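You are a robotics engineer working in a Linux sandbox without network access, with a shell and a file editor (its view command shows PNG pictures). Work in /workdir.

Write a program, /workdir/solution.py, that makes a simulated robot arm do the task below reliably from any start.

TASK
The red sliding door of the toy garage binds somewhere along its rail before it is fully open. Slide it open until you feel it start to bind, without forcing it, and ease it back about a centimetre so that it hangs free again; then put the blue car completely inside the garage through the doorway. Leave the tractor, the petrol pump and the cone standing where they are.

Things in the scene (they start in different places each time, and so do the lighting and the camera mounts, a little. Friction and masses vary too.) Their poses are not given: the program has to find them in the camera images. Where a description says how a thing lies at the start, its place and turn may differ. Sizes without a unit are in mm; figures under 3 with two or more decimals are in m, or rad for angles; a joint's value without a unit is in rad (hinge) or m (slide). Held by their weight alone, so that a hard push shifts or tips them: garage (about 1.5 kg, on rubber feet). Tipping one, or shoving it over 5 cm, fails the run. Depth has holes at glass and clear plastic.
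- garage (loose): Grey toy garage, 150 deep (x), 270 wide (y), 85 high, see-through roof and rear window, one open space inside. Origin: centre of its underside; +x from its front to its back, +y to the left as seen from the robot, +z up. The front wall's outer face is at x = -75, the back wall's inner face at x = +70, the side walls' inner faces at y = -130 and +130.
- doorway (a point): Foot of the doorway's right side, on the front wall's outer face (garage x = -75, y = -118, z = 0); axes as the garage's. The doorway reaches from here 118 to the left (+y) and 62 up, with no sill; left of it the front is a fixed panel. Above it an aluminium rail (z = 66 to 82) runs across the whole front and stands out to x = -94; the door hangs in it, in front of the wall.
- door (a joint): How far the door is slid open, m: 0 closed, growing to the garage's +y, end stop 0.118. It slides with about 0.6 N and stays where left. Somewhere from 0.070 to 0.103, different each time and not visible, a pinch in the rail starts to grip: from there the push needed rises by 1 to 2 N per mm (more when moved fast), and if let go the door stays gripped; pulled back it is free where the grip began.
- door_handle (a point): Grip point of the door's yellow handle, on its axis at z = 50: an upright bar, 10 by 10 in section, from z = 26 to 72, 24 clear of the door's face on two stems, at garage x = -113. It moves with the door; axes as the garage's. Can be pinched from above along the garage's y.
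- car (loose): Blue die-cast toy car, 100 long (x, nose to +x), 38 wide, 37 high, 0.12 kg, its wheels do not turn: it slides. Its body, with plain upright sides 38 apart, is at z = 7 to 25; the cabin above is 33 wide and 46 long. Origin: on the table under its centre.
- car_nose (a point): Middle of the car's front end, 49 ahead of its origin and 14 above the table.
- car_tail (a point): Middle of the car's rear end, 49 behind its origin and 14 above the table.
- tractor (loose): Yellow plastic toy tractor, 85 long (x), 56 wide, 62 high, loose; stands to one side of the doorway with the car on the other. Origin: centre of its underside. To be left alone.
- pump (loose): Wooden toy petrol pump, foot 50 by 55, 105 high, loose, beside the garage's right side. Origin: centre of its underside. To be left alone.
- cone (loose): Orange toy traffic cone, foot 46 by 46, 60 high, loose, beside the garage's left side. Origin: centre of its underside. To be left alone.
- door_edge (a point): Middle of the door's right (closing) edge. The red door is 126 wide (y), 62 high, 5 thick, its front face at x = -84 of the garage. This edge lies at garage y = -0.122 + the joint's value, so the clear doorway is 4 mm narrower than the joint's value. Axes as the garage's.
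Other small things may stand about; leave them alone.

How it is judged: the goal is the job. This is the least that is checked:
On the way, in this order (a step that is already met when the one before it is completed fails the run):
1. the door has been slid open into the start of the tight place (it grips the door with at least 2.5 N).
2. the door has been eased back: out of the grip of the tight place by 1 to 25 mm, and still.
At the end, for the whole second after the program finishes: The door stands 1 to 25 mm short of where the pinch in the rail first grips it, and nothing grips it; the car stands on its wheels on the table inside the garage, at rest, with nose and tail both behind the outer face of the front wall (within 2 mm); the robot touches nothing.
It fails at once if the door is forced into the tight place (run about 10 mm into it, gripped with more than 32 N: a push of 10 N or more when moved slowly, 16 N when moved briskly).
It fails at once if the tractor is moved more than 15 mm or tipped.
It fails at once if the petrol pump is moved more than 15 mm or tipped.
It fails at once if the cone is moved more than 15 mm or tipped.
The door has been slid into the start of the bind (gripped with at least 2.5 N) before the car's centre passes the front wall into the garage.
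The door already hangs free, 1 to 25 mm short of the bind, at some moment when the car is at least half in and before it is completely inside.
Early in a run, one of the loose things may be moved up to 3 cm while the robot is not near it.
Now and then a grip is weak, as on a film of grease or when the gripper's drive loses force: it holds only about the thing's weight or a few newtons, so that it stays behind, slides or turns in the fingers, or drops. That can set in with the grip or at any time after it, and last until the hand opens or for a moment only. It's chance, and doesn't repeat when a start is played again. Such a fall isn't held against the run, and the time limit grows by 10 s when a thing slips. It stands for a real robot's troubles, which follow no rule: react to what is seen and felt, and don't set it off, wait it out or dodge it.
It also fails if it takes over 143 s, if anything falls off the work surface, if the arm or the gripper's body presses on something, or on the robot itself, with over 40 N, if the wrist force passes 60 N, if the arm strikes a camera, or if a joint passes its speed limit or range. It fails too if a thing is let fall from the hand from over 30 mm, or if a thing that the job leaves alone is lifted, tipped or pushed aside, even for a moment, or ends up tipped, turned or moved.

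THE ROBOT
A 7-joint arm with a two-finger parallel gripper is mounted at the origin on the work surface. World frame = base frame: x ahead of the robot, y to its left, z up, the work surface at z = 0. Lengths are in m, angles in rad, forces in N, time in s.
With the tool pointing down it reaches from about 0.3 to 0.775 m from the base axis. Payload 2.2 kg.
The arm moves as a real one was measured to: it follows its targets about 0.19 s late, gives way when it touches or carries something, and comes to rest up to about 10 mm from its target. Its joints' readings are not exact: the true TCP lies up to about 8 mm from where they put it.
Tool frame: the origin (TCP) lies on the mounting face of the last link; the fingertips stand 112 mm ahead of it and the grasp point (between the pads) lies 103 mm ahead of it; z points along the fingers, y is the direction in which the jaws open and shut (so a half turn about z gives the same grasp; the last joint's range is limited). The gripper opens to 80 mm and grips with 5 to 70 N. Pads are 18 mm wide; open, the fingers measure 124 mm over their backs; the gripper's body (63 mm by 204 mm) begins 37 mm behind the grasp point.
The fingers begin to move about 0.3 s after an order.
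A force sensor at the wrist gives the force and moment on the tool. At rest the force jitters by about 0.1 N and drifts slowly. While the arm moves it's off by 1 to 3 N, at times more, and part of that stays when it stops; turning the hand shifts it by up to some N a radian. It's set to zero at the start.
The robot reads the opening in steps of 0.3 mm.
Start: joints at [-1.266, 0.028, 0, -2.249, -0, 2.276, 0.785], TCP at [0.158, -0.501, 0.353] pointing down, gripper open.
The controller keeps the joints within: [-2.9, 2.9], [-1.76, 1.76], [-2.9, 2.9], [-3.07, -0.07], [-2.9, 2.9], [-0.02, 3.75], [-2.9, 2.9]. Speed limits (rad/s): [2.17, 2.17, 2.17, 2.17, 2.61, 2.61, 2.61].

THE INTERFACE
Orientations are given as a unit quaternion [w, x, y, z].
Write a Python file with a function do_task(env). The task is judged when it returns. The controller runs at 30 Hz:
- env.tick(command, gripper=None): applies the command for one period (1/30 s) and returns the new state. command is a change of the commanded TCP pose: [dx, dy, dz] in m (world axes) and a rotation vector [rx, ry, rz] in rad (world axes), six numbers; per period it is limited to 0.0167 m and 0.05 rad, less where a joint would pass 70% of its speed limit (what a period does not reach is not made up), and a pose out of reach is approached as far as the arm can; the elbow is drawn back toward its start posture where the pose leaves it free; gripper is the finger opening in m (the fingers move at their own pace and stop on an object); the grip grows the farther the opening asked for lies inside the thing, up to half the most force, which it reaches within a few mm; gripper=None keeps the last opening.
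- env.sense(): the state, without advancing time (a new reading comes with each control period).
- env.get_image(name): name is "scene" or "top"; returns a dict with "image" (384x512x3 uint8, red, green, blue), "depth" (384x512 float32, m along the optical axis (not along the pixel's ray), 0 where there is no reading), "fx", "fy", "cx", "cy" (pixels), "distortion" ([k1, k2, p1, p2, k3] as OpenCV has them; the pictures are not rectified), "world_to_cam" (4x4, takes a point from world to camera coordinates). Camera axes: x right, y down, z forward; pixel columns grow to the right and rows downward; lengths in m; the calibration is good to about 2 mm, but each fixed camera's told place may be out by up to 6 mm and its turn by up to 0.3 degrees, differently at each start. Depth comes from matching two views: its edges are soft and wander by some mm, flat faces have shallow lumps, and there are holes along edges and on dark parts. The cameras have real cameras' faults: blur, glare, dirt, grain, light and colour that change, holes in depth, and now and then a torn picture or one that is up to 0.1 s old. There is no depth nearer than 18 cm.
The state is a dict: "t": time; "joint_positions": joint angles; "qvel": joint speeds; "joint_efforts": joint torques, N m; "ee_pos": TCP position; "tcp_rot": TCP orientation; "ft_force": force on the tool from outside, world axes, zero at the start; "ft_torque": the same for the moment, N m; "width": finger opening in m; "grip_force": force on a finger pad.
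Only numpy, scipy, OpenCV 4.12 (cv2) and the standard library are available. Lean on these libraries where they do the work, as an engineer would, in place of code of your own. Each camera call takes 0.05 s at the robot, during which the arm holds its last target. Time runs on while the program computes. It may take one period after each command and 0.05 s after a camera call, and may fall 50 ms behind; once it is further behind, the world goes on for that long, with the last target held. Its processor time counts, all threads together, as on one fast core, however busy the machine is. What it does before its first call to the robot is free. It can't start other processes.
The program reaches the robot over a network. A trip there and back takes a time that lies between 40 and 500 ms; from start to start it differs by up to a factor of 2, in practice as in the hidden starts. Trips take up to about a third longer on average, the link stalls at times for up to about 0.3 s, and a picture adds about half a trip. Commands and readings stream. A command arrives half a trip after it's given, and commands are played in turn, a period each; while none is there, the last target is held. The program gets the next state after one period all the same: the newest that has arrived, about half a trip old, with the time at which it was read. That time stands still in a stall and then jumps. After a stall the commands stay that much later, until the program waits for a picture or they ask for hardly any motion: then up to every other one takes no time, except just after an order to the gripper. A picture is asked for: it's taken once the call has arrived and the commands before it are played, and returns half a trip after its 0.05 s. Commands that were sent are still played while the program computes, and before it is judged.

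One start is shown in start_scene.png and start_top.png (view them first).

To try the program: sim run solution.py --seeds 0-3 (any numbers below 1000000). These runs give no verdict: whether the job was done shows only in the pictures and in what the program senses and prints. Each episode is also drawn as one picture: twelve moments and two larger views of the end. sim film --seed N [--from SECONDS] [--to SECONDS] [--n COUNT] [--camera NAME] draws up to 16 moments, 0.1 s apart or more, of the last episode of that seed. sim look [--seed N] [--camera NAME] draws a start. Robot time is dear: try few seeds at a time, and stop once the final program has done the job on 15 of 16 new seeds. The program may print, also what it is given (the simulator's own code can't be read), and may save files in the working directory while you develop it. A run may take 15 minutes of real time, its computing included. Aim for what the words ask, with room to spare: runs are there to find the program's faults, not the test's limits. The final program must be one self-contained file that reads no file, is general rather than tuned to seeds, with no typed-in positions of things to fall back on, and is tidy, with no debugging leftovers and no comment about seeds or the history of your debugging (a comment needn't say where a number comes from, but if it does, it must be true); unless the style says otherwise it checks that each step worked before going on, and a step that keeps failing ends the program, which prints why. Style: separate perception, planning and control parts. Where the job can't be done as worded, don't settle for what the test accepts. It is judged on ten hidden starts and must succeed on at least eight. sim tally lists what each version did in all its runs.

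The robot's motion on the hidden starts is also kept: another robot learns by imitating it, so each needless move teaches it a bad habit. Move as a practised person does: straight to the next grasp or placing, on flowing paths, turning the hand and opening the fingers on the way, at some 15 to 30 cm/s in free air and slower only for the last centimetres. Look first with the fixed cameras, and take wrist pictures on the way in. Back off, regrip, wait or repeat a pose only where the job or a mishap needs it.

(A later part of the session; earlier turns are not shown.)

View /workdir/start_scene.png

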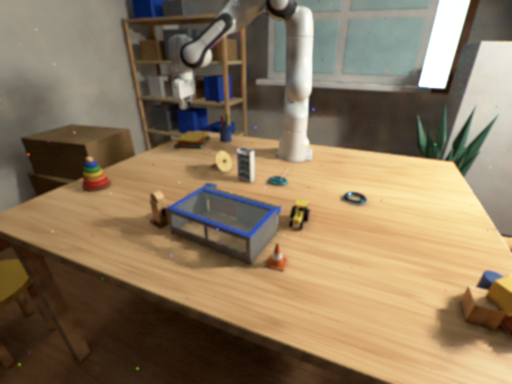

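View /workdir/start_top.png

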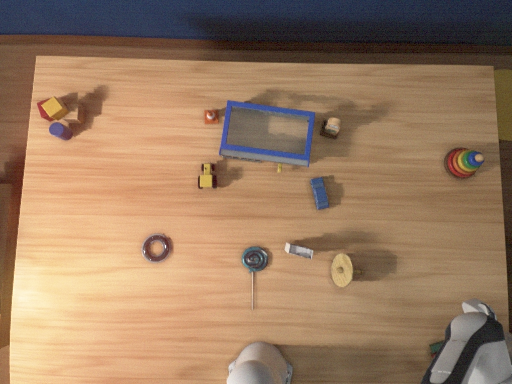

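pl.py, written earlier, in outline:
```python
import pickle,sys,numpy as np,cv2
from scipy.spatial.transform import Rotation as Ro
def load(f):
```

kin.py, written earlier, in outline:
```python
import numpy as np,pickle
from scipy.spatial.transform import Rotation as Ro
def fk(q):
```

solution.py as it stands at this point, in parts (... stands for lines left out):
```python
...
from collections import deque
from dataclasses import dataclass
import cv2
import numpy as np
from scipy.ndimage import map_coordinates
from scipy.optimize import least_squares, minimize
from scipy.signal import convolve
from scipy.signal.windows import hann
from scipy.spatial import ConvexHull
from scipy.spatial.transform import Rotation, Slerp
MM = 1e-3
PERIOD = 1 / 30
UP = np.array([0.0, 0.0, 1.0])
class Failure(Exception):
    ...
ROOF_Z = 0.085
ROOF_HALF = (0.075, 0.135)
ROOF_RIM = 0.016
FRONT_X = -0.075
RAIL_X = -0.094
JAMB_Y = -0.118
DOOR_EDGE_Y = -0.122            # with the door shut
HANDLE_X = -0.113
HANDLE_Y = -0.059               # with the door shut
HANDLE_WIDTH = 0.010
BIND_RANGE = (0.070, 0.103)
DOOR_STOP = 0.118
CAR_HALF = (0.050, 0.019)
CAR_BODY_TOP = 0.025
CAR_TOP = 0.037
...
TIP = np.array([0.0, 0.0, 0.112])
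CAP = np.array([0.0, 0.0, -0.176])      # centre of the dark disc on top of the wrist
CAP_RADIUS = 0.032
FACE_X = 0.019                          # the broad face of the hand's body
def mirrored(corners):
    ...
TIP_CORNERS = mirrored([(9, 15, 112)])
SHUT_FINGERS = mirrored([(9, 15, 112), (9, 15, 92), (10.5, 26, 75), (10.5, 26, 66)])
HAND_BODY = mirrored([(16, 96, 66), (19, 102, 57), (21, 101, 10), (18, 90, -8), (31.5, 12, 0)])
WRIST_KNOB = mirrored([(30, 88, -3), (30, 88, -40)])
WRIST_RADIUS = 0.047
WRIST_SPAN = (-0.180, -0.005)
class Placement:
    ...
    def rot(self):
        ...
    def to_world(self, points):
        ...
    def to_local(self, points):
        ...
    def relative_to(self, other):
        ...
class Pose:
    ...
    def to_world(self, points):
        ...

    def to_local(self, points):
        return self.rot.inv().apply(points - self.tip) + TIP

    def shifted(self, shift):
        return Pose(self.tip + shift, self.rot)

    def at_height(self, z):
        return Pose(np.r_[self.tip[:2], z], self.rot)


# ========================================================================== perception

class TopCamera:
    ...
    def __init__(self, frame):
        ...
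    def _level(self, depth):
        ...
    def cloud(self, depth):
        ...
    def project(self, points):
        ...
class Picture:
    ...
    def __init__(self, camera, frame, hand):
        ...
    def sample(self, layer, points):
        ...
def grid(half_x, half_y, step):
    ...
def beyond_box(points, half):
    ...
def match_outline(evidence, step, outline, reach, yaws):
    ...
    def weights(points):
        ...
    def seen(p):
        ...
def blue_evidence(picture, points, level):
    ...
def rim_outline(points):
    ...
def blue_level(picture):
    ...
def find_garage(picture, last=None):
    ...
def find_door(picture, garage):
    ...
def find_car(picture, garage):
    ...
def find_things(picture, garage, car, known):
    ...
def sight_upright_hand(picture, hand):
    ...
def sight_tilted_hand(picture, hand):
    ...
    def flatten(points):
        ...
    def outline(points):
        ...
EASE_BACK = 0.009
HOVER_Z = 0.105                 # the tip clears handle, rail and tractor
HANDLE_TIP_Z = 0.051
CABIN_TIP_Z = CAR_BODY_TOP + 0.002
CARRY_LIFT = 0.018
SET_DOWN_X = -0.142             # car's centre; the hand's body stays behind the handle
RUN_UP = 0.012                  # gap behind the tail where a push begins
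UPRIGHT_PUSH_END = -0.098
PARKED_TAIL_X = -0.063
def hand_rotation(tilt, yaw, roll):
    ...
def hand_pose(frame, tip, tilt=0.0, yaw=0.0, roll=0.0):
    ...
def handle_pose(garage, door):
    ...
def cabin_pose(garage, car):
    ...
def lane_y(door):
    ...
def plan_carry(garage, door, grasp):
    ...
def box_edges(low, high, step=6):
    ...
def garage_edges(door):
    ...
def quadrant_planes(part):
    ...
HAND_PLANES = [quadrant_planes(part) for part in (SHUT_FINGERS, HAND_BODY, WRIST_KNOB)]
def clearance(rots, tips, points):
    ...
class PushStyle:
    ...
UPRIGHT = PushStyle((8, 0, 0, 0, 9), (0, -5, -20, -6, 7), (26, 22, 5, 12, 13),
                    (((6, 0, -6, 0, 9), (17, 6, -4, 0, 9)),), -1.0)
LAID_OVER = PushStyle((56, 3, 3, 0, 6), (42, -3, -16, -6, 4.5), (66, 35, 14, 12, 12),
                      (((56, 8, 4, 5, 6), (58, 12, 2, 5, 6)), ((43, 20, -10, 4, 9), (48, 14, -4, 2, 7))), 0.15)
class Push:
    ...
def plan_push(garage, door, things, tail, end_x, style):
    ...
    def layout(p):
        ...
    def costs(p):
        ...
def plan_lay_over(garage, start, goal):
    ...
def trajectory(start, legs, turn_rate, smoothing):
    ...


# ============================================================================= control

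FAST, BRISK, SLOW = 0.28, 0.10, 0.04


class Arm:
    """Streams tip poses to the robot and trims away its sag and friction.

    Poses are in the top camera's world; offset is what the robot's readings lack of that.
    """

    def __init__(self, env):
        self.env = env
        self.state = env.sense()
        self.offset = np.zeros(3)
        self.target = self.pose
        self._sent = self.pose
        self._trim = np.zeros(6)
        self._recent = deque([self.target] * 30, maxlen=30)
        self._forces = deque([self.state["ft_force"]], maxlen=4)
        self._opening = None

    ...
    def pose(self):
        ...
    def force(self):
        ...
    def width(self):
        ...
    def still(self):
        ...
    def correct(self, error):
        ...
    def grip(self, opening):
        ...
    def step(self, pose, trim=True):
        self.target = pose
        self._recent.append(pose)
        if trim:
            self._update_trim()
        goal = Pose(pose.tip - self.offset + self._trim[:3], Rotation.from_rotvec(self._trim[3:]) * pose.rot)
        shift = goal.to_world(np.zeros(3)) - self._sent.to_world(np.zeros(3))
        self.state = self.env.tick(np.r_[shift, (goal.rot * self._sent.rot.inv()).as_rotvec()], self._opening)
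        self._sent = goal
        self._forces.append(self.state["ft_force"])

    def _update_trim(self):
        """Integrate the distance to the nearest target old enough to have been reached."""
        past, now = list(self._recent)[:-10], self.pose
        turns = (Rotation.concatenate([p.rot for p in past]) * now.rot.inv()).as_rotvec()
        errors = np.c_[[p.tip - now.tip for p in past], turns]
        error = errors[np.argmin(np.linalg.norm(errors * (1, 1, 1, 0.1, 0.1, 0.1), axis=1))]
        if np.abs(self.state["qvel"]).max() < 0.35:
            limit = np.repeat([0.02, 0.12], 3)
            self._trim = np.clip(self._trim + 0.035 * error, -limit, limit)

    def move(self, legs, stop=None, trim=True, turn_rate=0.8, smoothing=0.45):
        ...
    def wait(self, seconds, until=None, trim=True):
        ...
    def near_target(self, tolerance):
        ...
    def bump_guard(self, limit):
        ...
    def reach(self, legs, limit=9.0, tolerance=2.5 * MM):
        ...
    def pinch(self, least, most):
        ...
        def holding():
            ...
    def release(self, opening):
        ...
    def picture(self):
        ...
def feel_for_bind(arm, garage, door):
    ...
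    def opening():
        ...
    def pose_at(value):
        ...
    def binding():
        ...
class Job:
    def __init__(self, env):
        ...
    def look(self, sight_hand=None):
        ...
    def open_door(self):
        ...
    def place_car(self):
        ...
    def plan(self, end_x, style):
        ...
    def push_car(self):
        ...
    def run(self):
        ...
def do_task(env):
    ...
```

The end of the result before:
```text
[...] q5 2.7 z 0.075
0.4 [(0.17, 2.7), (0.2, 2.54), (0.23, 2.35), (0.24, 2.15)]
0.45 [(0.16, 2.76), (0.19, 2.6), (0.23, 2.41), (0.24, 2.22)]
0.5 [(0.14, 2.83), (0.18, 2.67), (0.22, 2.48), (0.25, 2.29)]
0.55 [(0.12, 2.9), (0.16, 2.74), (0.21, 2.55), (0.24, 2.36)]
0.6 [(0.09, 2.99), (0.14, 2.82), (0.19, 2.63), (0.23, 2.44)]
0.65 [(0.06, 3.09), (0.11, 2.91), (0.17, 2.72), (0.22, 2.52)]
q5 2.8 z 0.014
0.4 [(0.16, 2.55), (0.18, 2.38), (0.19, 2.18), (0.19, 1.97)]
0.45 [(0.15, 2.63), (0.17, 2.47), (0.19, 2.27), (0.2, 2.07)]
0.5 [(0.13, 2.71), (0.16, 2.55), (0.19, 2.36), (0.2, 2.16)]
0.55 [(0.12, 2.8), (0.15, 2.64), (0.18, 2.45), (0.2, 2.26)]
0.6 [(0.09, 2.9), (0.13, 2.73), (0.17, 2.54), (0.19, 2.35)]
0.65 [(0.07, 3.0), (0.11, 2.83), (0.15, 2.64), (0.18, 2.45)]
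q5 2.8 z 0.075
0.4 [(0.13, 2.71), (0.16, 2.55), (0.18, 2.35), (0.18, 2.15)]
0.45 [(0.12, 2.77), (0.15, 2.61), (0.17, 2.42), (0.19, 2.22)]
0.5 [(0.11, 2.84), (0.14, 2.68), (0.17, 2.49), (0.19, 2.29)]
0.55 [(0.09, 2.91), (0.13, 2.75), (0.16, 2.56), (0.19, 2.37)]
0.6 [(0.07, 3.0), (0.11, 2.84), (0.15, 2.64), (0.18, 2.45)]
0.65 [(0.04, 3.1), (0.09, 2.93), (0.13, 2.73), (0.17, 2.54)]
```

```bash
cd /workdir; python3 - <<'E'
s=open('solution.py').read()
s=s.replace('''class Arm:
''','''# Modified Denavit-Hartenberg rows (a, d, alpha) of the arm, and how far friction leaves
# each joint behind its target.
LINKS = [(0, 0.333, 0), (0, 0, -np.pi / 2), (0, 0.316, np.pi / 2), (0.0825, 0, np.pi / 2),
         (-0.0825, 0.384, -np.pi / 2), (0, 0, np.pi / 2), (0.088, 0, np.pi / 2)]
JOINT_DRAG = np.array([0.0028, 0.008, 0.0007, 0.0005, 0.005, 0.020, 0.009])


def tip_jacobian(joints):
    frame, frames = np.eye(4), []
    for (a, d, alpha), angle in zip(LINKS, joints):
        ca, sa, c, s = np.cos(alpha), np.sin(alpha), np.cos(angle), np.sin(angle)
        frame = frame @ [[c, -s, 0, a], [s * ca, c * ca, -sa, -d * sa], [s * sa, c * sa, ca, d * ca], [0, 0, 0, 1]]
        frames.append(frame)
    axes, origins = np.array(frames)[:, :3, 2], np.array(frames)[:, :3, 3]
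    tip = origins[-1] + (0.107 + TIP[2]) * axes[-1]
    return np.c_[np.cross(axes, tip - origins), axes].T


class DragLead:
    """Leads each joint's target by its drag, in the direction in which it is about to turn."""

    def __init__(self, joints):
        self._joints = np.array(joints, float)
        self._direction = np.zeros(7)

    def __call__(self, change, measured):
        """The pose offset to add, given this period's change of target."""
        jacobian = tip_jacobian(self._joints)
        inverse = np.linalg.pinv(jacobian)
        free = np.eye(7) - inverse @ jacobian
        turn = inverse @ change - 0.025 * free[:, 2] * self._joints[2]      # the robot centres its elbow
        self._joints += turn + 0.01 * (measured - self._joints)
        self._direction = np.clip(self._direction + np.clip(turn / 0.001, -0.3, 0.3), -1, 1)
        return jacobian @ (JOINT_DRAG * self._direction)


class Arm:
''')
s=s.replace('''        self._trim = np.zeros(6)
''','''        self._aim = self.pose
        self._trim = np.zeros(6)
        self._lead = DragLead(self.state["joint_positions"])
''')
s=s.replace('''        goal = Pose(pose.tip - self.offset + self._trim[:3], Rotation.from_rotvec(self._trim[3:]) * pose.rot)
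''','''        aim = pose.shifted(-self.offset).moved(self._trim)
        goal = aim.moved(self._lead(aim.minus(self._aim), self.state["joint_positions"]))
''')
s=s.replace("        self._sent = goal\n","        self._aim, self._sent = aim, goal\n")
s=s.replace('''    def at_height(''','''    def moved(self, change):
        """Changed by a shift and a rotation vector, both in world axes."""
        return Pose(self.tip + change[:3], Rotation.from_rotvec(change[3:]) * self.rot)

    def minus(self, other):
        return np.r_[self.tip - other.tip, (self.rot * other.rot.inv()).as_rotvec()]

    def at_height(''')
s=s.replace("self._trim + 0.035 * error","self._trim + 0.025 * error")
open('solution.py','w').write(s)
E
cat > cal.txt <<'E'

def _run(self):
    arm=self.arm;self.door=find_door(self.look(),self.garage);g=self.garage
    def touch(d,dist,name):
        arm.wait(1.0);F0=arm.force;log=[]
        def st():
            log.append((g.to_local(arm.pose.tip)@d,-(arm.force-F0)@g.rot.apply(d)));return log[-1][1]>3.5
        p0=arm.target;arm.move([(p0.shifted(g.rot.apply(d)*dist),.006)],st,trim=False);arm.wait(.6,lambda:st() and False,trim=False)
        a=np.array(log);m=a[:,1]>1.2;c=np.polyfit(a[m,1],a[m,0],1)
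        cor=(g.to_local(arm.pose.to_world(TIP_CORNERS))@d).max()-a[-1,0]
        print(name,'corner at contact %.1f'%((c[1]+cor)/MM),'mm/N %.2f'%(c[0]/MM),'offset',arm.offset,arm.state['joint_positions'].round(2))
        arm.move([(p0,.05)])
    arm.grip(0);h=hand_pose(g,[-.15,-.0,HOVER_Z])
    arm.move([(h.at_height(.2),FAST),(h,FAST)],smoothing=.8);arm.wait(.5);self.look(sight_upright_hand)
    arm.reach([(h.at_height(.02),.06)]);touch(-UP,.04,'upright -z')
    arm.reach([(h.at_height(.075),.08),(hand_pose(g,[-.116,.02,.076]),.05)]);touch(np.array([1.,0,0]),.03,'upright x (-94)')
    h=hand_pose(g,[-.17,-.02,.075],*np.radians([52,22,0]))
    arm.move([(arm.target.at_height(.1),.1)]+[(p,BRISK) for p in plan_lay_over(g,arm.target,h)],turn_rate=.45);self.laid_over=True
    arm.wait(.5);self.look(sight_tilted_hand);self.look(sight_tilted_hand)
    arm.reach([(h.at_height(.025),.05)]);touch(-UP,.04,'tilted -z')
    arm.reach([(h.at_height(.09),.08),(hand_pose(g,[-.12,.0,.068],*np.radians([52,22,0])),.05)]);touch(np.array([1.,0,0]),.03,'tilted x (-94)')
Job.run=_run
E
cat solution.py wrap.txt cal.txt > dev.py; sim run dev.py --seeds 1-4 | grep -v -e '^    car' -e drawn | cut -c1-200
```

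```text
seed 1: ran (15.77 s, 0.23 s of it while the program computed)
  peaks (forces smoothed over 0.04 s; joint_speed as a share of its limit): {'wrist_N': 9.14, 'joint_speed': 0.31}
  printed:
    look Placement(xy=array([0.6019, 0.2054]), yaw=np.float64(0.18115295449807348)) [0. 0. 0.]
    look Placement(xy=array([0.6021, 0.2054]), yaw=np.float64(0.17771921669760138)) [-0.003  -0.0001  0.0062]
    upright -z corner at contact -10.4 mm/N 0.02 offset [-0.003  -0.0001  0.0062] [ 0.33  0.5   0.04 -2.38 -0.06  2.87  1.02]
    Stopped: the hand met something
    /workdir/data/r_214914354.pkl
seed 2: ran (55.25 s, 0.4 s of it while the program computed)
  peaks (forces smoothed over 0.04 s; joint_speed as a share of its limit): {'wrist_N': 8.59, 'joint_speed': 0.38}
  printed:
    look Placement(xy=array([ 0.5784, -0.1338]), yaw=np.float64(-0.16472332540550771)) [0. 0. 0.]
    look Placement(xy=array([ 0.5788, -0.1338]), yaw=np.float64(-0.16261164226530445)) [ 0.004  -0.      0.0049]
    upright -z corner at contact -8.5 mm/N 0.00 offset [ 0.004  -0.      0.0049] [-0.28  0.43  0.02 -2.54 -0.06  2.97  0.75]
    upright x (-94) corner at contact -88.5 mm/N 0.03 offset [ 0.004  -0.      0.0049] [-0.22  0.31  0.02 -2.41 -0.01  2.7   0.75]
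    look Placement(xy=array([ 0.5818, -0.1345]), yaw=np.float64(-0.17011922375902788)) [-0.0002  0.0045 -0.0093]
    look Placement(xy=array([ 0.5816, -0.1345]), yaw=np.float64(-0.17006594053259189)) [ 0.0001  0.     -0.    ]
    tilted -z corner at contact 3.4 mm/N 0.11 offset [ 0.004   0.0045 -0.0044] [-0.54  0.43  0.05 -2.62  2.39  2.31 -2.3 ]
    tilted x (-94) corner at contact -86.7 mm/N 0.13 offset [ 0.004   0.0045 -0.0044] [-0.25  0.31 -0.08 -2.51  2.38  2.49 -2.04]
    /workdir/data/r_214959205.pkl
seed 3: ran (55.4 s, 0.38 s of it while the program computed)
  peaks (forces smoothed over 0.04 s; joint_speed as a share of its limit): {'wrist_N': 8.42, 'joint_speed': 0.41}
  printed:
    look Placement(xy=array([ 0.6806, -0.0598]), yaw=np.float64(0.03190944610272245)) [0. 0. 0.]
    look Placement(xy=array([ 0.6809, -0.0597]), yaw=np.float64(0.03279185168088646)) [ 0.0015 -0.0022  0.0044]
    upright -z corner at contact -9.1 mm/N 0.02 offset [ 0.0015 -0.0022  0.0044] [-0.15  0.56  0.03 -2.24 -0.04  2.79  0.67]
    upright x (-94) corner at contact -89.4 mm/N 0.02 offset [ 0.0015 -0.0022  0.0044] [-0.09  0.5   0.02 -2.08 -0.01  2.55  0.69]
    look Placement(xy=array([ 0.683 , -0.0599]), yaw=np.float64(0.030200897359581275)) [-0.0003  0.0054 -0.0095]
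    look Placement(xy=array([ 0.6831, -0.06  ]), yaw=np.float64(0.029871835189236223)) [0.0001 0.0001 0.0001]
    tilted -z corner at contact 3.2 mm/N 0.12 offset [ 0.0012  0.0032 -0.005 ] [-0.33  0.54  0.04 -2.34  2.27  2.43 -2.14]
    tilted x (-94) corner at contact -87.4 mm/N 0.12 offset [ 0.0012  0.0032 -0.005 ] [-0.13  0.47 -0.04 -2.22  2.22  2.56 -1.88]
    /workdir/data/r_214962154.pkl
seed 4: ran (57.03 s, 0.45 s of it while the program computed)
  peaks (forces smoothed over 0.04 s; joint_speed as a share of its limit): {'wrist_N': 7.75, 'joint_speed': 0.5}
  printed:
    look Placement(xy=array([0.7078, 0.0013]), yaw=np.float64(-0.17322513068171802)) [0. 0. 0.]
    look Placement(xy=array([0.7086, 0.0012]), yaw=np.float64(-0.17486965277108427)) [-0.0027 -0.0026  0.0016]
    upright -z corner at contact -6.5 mm/N 0.02 offset [-0.0027 -0.0026  0.0016] [ 0.02  0.61  0.03 -2.13 -0.04  2.74  1.04]
    upright x (-94) corner at contact -90.2 mm/N 0.03 offset [-0.0027 -0.0026  0.0016] [ 0.05  0.57  0.01 -1.94 -0.02  2.49  1.04]
    look Placement(xy=array([0.7103, 0.0011]), yaw=np.float64(-0.17761528788560144)) None
    look Placement(xy=array([0.7103, 0.0011]), yaw=np.float64(-0.17761528788560144)) [ 0.0016  0.005  -0.0074]
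    look Placement(xy=array([0.7103, 0.0011]), yaw=np.float64(-0.17933486948324395)) [0.0008 0.0018 0.0002]
    tilted -z corner at contact 3.6 mm/N 0.12 offset [-0.0003  0.0042 -0.0057] [ 0.27  0.57 -0.26 -2.32  2.81  2.44 -2.08]
    tilted x (-94) corner at contact -86.9 mm/N 0.11 offset [-0.0003  0.0042 -0.0057] [ 0.49  0.57 -0.45 -2.14  2.63  2.64 -1.78]
    /workdir/data/r_214961083.pkl
4 run
```

```bash
cd /workdir; python3 pl.py data/r_214959205.pkl 4 60 v.png; cat > d.py <<'E'
from pl import *
import sys
np.set_printoptions(precision=2,suppress=True,linewidth=200)
L,D=load(sys.argv[1]);a,b=float(sys.argv[2]),float(sys.argv[3])
for i in np.where((D['t']>a)&(D['t']<b))[0][::int(sys.argv[4])]: print(round(D['t'][i],2),D['tg'][i],D['tip'][i],D['F'][i],round(D['w'][i],1),D['re'][i])
E
python3 d.py data/r_214722007.pkl 13.2 18.4 4
```

View /workdir/v.png

```text
13.21 [-112.64   22.72   51.67] [-112.6    16.4    51.72] [ 1.76 -0.56  0.21] 9.8 [-0.04  0.09 -0.11]
13.34 [-112.65   23.78   51.67] [-112.6    17.42   51.74] [ 2.41 -0.46 -0.06] 9.8 [-0.04  0.08 -0.11]
13.47 [-112.66   24.85   51.67] [-112.6    18.38   51.76] [ 2.43 -0.64 -0.37] 9.8 [-0.04  0.07 -0.11]
13.6 [-112.66   25.92   51.67] [-112.6    19.4    51.78] [ 2.85 -0.68 -0.68] 9.8 [-0.04  0.05 -0.11]
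13.73 [-112.67   26.98   51.67] [-112.6    20.43   51.78] [ 2.43 -0.44 -0.82] 9.8 [-0.04  0.05 -0.11]
13.87 [-112.67   28.05   51.67] [-112.62   21.32   51.76] [ 2.67 -0.62 -0.62] 9.8 [-0.05  0.05 -0.12]
13.99 [-112.68   29.12   51.67] [-112.63   21.89   51.76] [ 2.86 -0.78 -0.82] 9.8 [-0.06  0.05 -0.13]
14.14 [-112.68   30.18   51.67] [-112.64   22.47   51.75] [ 2.54 -1.23 -0.83] 9.8 [-0.08  0.04 -0.14]
14.27 [-112.69   31.25   51.67] [-112.64   22.98   51.74] [ 2.76 -1.33 -0.75] 9.8 [-0.09  0.04 -0.15]
14.41 [-112.69   32.32   51.67] [-112.65   23.53   51.72] [ 2.92 -1.82 -0.8 ] 9.8 [-0.11  0.04 -0.16]
14.53 [-112.7    33.38   51.67] [-112.66   23.98   51.72] [ 2.84 -2.   -0.57] 9.8 [-0.12  0.04 -0.18]
14.68 [-112.7    34.45   51.67] [-112.67   24.49   51.71] [ 2.74 -2.42 -0.81] 9.8 [-0.14  0.04 -0.19]
14.75 [-112.71   35.52   51.67] [-112.68   24.77   51.7 ] [ 2.83 -2.56 -0.89] 9.8 [-0.15  0.04 -0.2 ]
14.94 [-112.71   36.58   51.67] [-112.69   25.47   51.69] [ 2.71 -2.91 -0.79] 9.8 [-0.18  0.03 -0.21]
15.08 [-112.72   37.65   51.67] [-112.7    25.94   51.67] [ 2.64 -3.27 -0.81] 9.8 [-0.2   0.03 -0.23]
15.21 [-112.72   38.72   51.67] [-112.71   26.34   51.66] [ 2.58 -3.3  -0.73] 9.8 [-0.21  0.03 -0.24]
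15.34 [-112.73   39.78   51.67] [-112.72   26.78   51.66] [ 2.47 -3.58 -0.52] 9.8 [-0.23  0.03 -0.25]
15.47 [-112.73   40.85   51.67] [-112.73   27.22   51.64] [ 2.46 -3.95 -0.39] 9.8 [-0.24  0.02 -0.26]
15.59 [-112.73   40.85   51.67] [-112.74   27.68   51.63] [ 2.32 -3.98 -0.63] 9.8 [-0.26  0.02 -0.27]
15.72 [-112.73   40.85   51.67] [-112.75   28.14   51.62] [ 2.52 -4.71 -0.55] 9.8 [-0.28  0.02 -0.29]
15.88 [-112.73   40.85   51.67] [-112.75   28.7    51.61] [ 2.77 -4.66 -0.5 ] 9.8 [-0.29  0.02 -0.3 ]
16.0 [-112.73   40.85   51.67] [-112.68   29.55   51.61] [ 2.79 -4.49 -0.86] 9.8 [-0.29  0.01 -0.32]
16.14 [-112.73   40.85   51.67] [-112.62   30.24   51.61] [ 2.5  -4.55 -0.7 ] 9.8 [-0.29  0.   -0.36]
16.27 [-112.73   40.74   51.67] [-112.62   30.29   51.61] [ 2.43 -4.65 -0.63] 9.8 [-0.29  0.   -0.39]
16.4 [-112.73   39.48   51.67] [-112.62   30.29   51.61] [ 2.41 -4.69 -0.56] 9.8 [-0.29  0.   -0.4 ]
16.53 [-112.71   36.31   51.67] [-112.62   30.29   51.61] [ 2.42 -4.63 -0.53] 9.8 [-0.29  0.   -0.41]
16.67 [-112.69   32.35   51.67] [-112.61   30.3    51.61] [ 2.39 -4.62 -0.57] 9.8 [-0.29  0.   -0.42]
16.81 [-112.67   28.35   51.67] [-112.62   30.28   51.61] [ 2.3  -4.32 -0.43] 9.8 [-0.29  0.   -0.44]
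16.93 [-112.65   24.35   51.67] [-112.61   30.23   51.6 ] [ 2.3  -3.29 -0.37] 9.8 [-0.28  0.   -0.48]
17.07 [-112.63   20.51   51.67] [-112.61   30.14   51.6 ] [ 2.11 -1.99 -0.15] 9.8 [-0.26  0.01 -0.54]
17.21 [-112.62   17.97   51.67] [-112.59   30.02   51.6 ] [ 1.63 -0.47 -0.09] 9.8 [-0.24  0.01 -0.63]
17.34 [-112.62   17.26   51.67] [-112.58   29.88   51.6 ] [1.38 0.51 0.39] 9.8 [-0.22  0.01 -0.71]
17.47 [-112.62   17.24   51.67] [-112.52   29.02   51.6 ] [-0.67  0.76  2.08] 9.8 [-0.23  0.01 -0.83]
17.6 [-112.62   17.24   51.67] [-112.46   27.13   51.55] [-3.51  1.08  5.17] 9.8 [-0.25  0.02 -0.89]
17.6 [-112.62   17.24   51.67] [-112.46   27.13   51.55] [-3.51  1.08  5.17] 9.8 [-0.25  0.02 -0.89]
17.88 [-112.62   17.24   51.67] [-112.41   22.69   51.55] [-4.17  0.88  6.93] 9.8 [-0.26  0.04 -0.95]
18.0 [-112.62   17.24   51.67] [-112.41   22.31   51.56] [-3.97  0.65  7.15] 9.8 [-0.26  0.04 -0.93]
18.14 [-112.62   17.24   51.67] [-112.4    22.31   51.56] [-4.02  0.61  7.15] 9.8 [-0.26  0.04 -0.88]
18.27 [-112.62   17.24   51.67] [-112.41   22.29   51.56] [-3.78  0.84  7.1 ] 9.8 [-0.24  0.04 -0.8 ]
```

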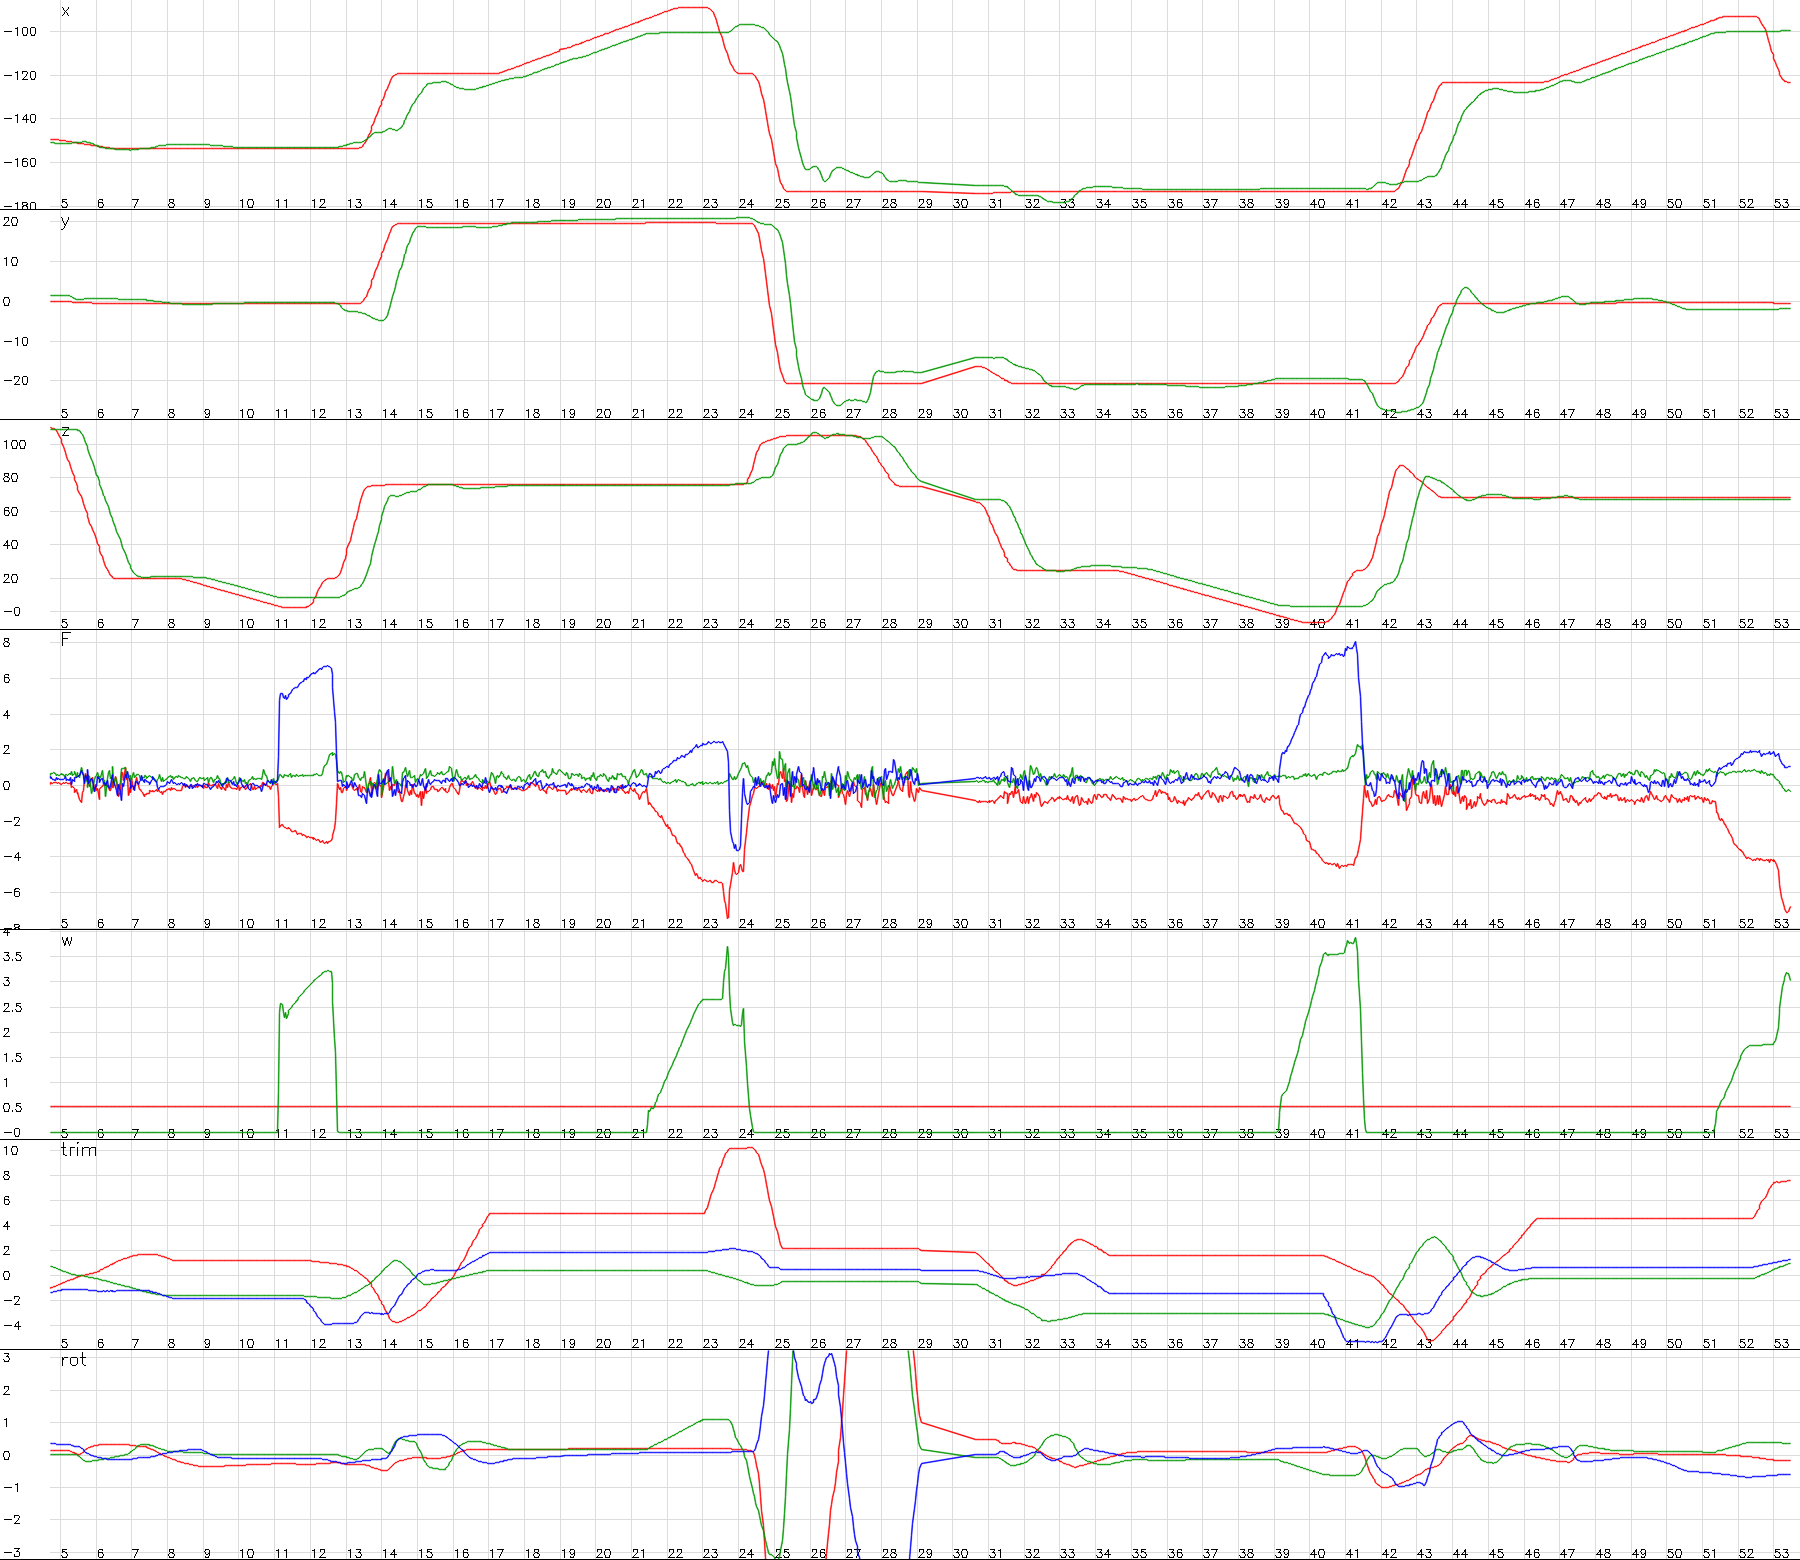

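```bash
cd /workdir; cat > fit3.py <<'E'
from pl import *
import sys
from solution import *
from scipy.optimize import least_squares
np.set_printoptions(precision=4,suppress=True,linewidth=200)
for f in sys.argv[1:]:
    L,D=load(f);S=L['steps']
    off=np.array([s['tip']-s['ee_pos']-Ro.from_quat(s['rot']).apply([0,0,.112]) for s in S])
    if 'sent' in S[0]: sent=[Pose(s['sent'][:3],Ro.from_quat(s['sent'][3:])) for s in S]
    else:
        dl=DragLead(S[0]['joint_positions']);sent=[];prev=None
        for i,(s,o) in enumerate(zip(S,off)):
            aim=Pose(s['target']-o,Ro.from_quat(s['trot'])).moved(s['trim']);prev=prev or aim
            sent.append(aim.moved(dl(aim.minus(prev),S[max(i-1,0)]['joint_positions'])));prev=aim
    pics=[p[3] for p in L['pics']];res=[]
    Js=[tip_jacobian(s['joint_positions']) for s in S];M=[Pose(s['tip']-o,Ro.from_quat(s['rot'])) for s,o in zip(S,off)]
    gf=np.convolve(D['gf']>.1,np.ones(15),'same')>0
    for lag in range(9,24,2):
        A=[];B=[];sg=np.zeros(7)
        for i in range(lag+1,len(S)):
            s=S[i];v=s['qvel'];sg=np.where(abs(v)>.006,np.sign(v),sg)
            if gf[i] or any(0<=i-p<25 for p in pics) or S[i]['t']==S[i-1]['t']:continue
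            J=Js[i];w=np.array([1,1,1,.2,.2,.2]);mv=abs(v)>.006
            if mv[[1,3,5]].sum()<2: continue
            A.append(np.c_[J*sg,J*v,J[:,[1,3,5]]]*w[:,None]);B.append(sent[i-lag].minus(M[i])*w)
        A=np.vstack(A);B=np.hstack(B);c=least_squares(lambda c:A@c-B,np.zeros(17),loss='cauchy',f_scale=.001,jac=lambda c:A).x
        res.append((abs(c[7]-.05),lag,c,np.sqrt(np.mean(np.clip(A@c-B,-.005,.005)**2))))
    _,lag,c,r=min(res,key=lambda x:x[0]);print(lag,c[:7],(c[7:14]-c[7]).round(3),c[14:],r)
E
python3 fit3.py data/r_214959205.pkl data/r_214962154.pkl data/r_214961083.pkl
```

```text
15 [0.003  0.0085 0.0007 0.008  0.0099 0.0088 0.009 ] [0.    0.095 0.05  0.076 0.059 0.093 0.063] [0.0041 0.0012 0.0044] 0.0019645194729356907
17 [-0.001   0.007  -0.0022  0.0046  0.0072  0.0077  0.0072] [0.    0.055 0.029 0.049 0.029 0.059 0.027] [0.0067 0.0067 0.004 ] 0.001823761687781113
13 [-0.003   0.0051 -0.0037  0.0054  0.0082  0.0087  0.0119] [0.    0.056 0.011 0.031 0.019 0.046 0.018] [0.0066 0.006  0.0024] 0.0019320891541127472
```

```bash
cd /workdir; cat > fit4.py <<'E'
from pl import *
import sys,ctl
from kin import fk
from solution import *
from scipy.optimize import least_squares
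np.set_printoptions(precision=4,suppress=True,linewidth=200)
runs=[]
for f in sys.argv[1:]:
    L,D=load(f);S=L['steps'];old=f.endswith(('7991.pkl','2007.pkl'))
    if f.endswith('7991.pkl'):S=S[:980]
    off=np.array([s['tip']-s['ee_pos']-Ro.from_quat(s['rot']).apply([0,0,.112]) for s in S])
    if 'sent' in S[0]: sent=[Pose(s['sent'][:3],Ro.from_quat(s['sent'][3:])) for s in S]
    else:
        dl=DragLead(S[0]['joint_positions']);sent=[];prev=None
        for i,(s,o) in enumerate(zip(S,off)):
            aim=Pose(s['target']-o,Ro.from_quat(s['trot'])).moved(s['trim']);prev=prev or aim
            sent.append(aim if old else aim.moved(dl(aim.minus(prev),S[max(i-1,0)]['joint_positions'])));prev=aim
    C=ctl.simq([p.to_world(np.zeros(3)) for p in sent],[p.rot.as_matrix() for p in sent],S[0]['joint_positions'],.03,W=np.eye(7)[2])
    Js=np.array([tip_jacobian(c) for c in C]);M=[Pose(s['tip']-o,Ro.from_quat(s['rot'])) for s,o in zip(S,off)]
    pics=[p[3] for p in L['pics']];n=len(S)
    ok=~(np.convolve(D['gf'][:n]>.1,np.ones(31),'same')>0);ok[:110]=0
    for p in pics: ok[p:p+30]=0
    ok[1:]&=np.diff(D['t'][:n])>0;ok&=abs(D['qv'][:n]).max(1)<.6
    runs.append((C,Js,sent,M,ok))
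def sim(C,b,tau,sag):
    q=C[0].copy();Q=np.empty_like(C)
    for i in range(len(C)):
        e=C[i]+sag-q;q=q+(e-np.clip(e,-b,b))*(1-np.exp(-1/30/tau));Q[i]=q
    return Q
w=np.array([1,1,1,.2,.2,.2]);prep=[]
for C,Js,sent,M,ok in runs:
    Q=sim(C,np.full(7,.008),np.full(7,.12),0);best=None
    for lag in range(6,22):
        I=np.where(ok)[0];I=I[I>lag][::2];E=np.array([M[i].minus(sent[i-lag]) for i in I])
        r=(np.einsum('nij,nj->ni',Js[I-lag],(Q-C)[I-lag])-E)*w;sc=np.mean(abs(r))
        if best is None or sc<best[0]:best=(sc,lag,I-lag,E)
    print(best[:2]);prep.append(best[2:])
def res(p,ks):
    out=[]
    for k in ks:
        C,Js=runs[k][:2];I,E=prep[k];Q=sim(C,p[:7],p[7:14],np.array([0,p[14],0,p[15],0,p[16],0]))
        out.append(((np.einsum('nij,nj->ni',Js[I],(Q-C)[I])-E)*w).ravel())
    return np.hstack(out)
p0=np.r_[np.full(7,.008),np.full(7,.12),0,0,0]
for ks in [[k] for k in range(len(runs))]+[range(len(runs))]:
    r=least_squares(res,p0,args=(ks,),loss='soft_l1',f_scale=.001,x_scale=np.r_[np.full(7,.01),np.full(7,.1),.01,.01,.01],bounds=(np.r_[np.zeros(7),np.full(7,.02),-1,-1,-1],1),max_nfev=15,diff_step=1e-3)
    print(r.x[:7],r.x[7:14].round(3),r.x[14:],np.mean(abs(r.fun)))
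E
sed -i 's/p0=np.r_\[np.full(7,.008),np.full(7,.12),0,0,0\]/p0=np.r_[np.full(7,.008),np.full(7,.12),-.003,-.003,-.003]/' fit4.py
time python3 fit4.py data/r_214677991.pkl data/r_214722007.pkl data/r_214959205.pkl data/r_214962154.pkl data/r_214961083.pkl
```

```text
(np.float64(0.0023063401399666442), 17)
(np.float64(0.0018473278833634843), 15)
(np.float64(0.0017322543935615893), 18)
(np.float64(0.0015796469692601206), 18)
(np.float64(0.0018052143650577768), 14)
[0.0011 0.0158 0.0004 0.0028 0.014  0.0183 0.0157] [0.02  0.105 0.044 0.186 0.02  0.129 0.07 ] [ 0.0044 -0.0021  0.0007] 0.0013248175044537377
[0.0053 0.0147 0.0033 0.0044 0.0109 0.0177 0.0169] [0.052 0.138 0.07  0.185 0.111 0.133 0.095] [ 0.0003 -0.0017 -0.0031] 0.0007096373224635885
[0.005  0.0129 0.0031 0.0087 0.0166 0.0117 0.0164] [0.064 0.128 0.123 0.137 0.117 0.166 0.136] [-0.0012 -0.0001 -0.0019] 0.001079223528457684
[0.0033 0.0058 0.0023 0.006  0.0146 0.0104 0.0142] [0.059 0.13  0.085 0.13  0.074 0.168 0.091] [-0.0067 -0.0036 -0.0033] 0.0009187228057871172
[0.0029 0.0043 0.0019 0.0046 0.0118 0.0111 0.0095] [0.14  0.167 0.154 0.184 0.107 0.213 0.105] [-0.0064 -0.0037 -0.0011] 0.0013117360936930839
[0.0041 0.0055 0.003  0.005  0.0148 0.011  0.0137] [0.059 0.142 0.079 0.144 0.077 0.174 0.098] [-0.0062 -0.0036 -0.0024] 0.0011721084257002772

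real	0m31.464s
user	0m52.869s
sys	0m0.200s
```

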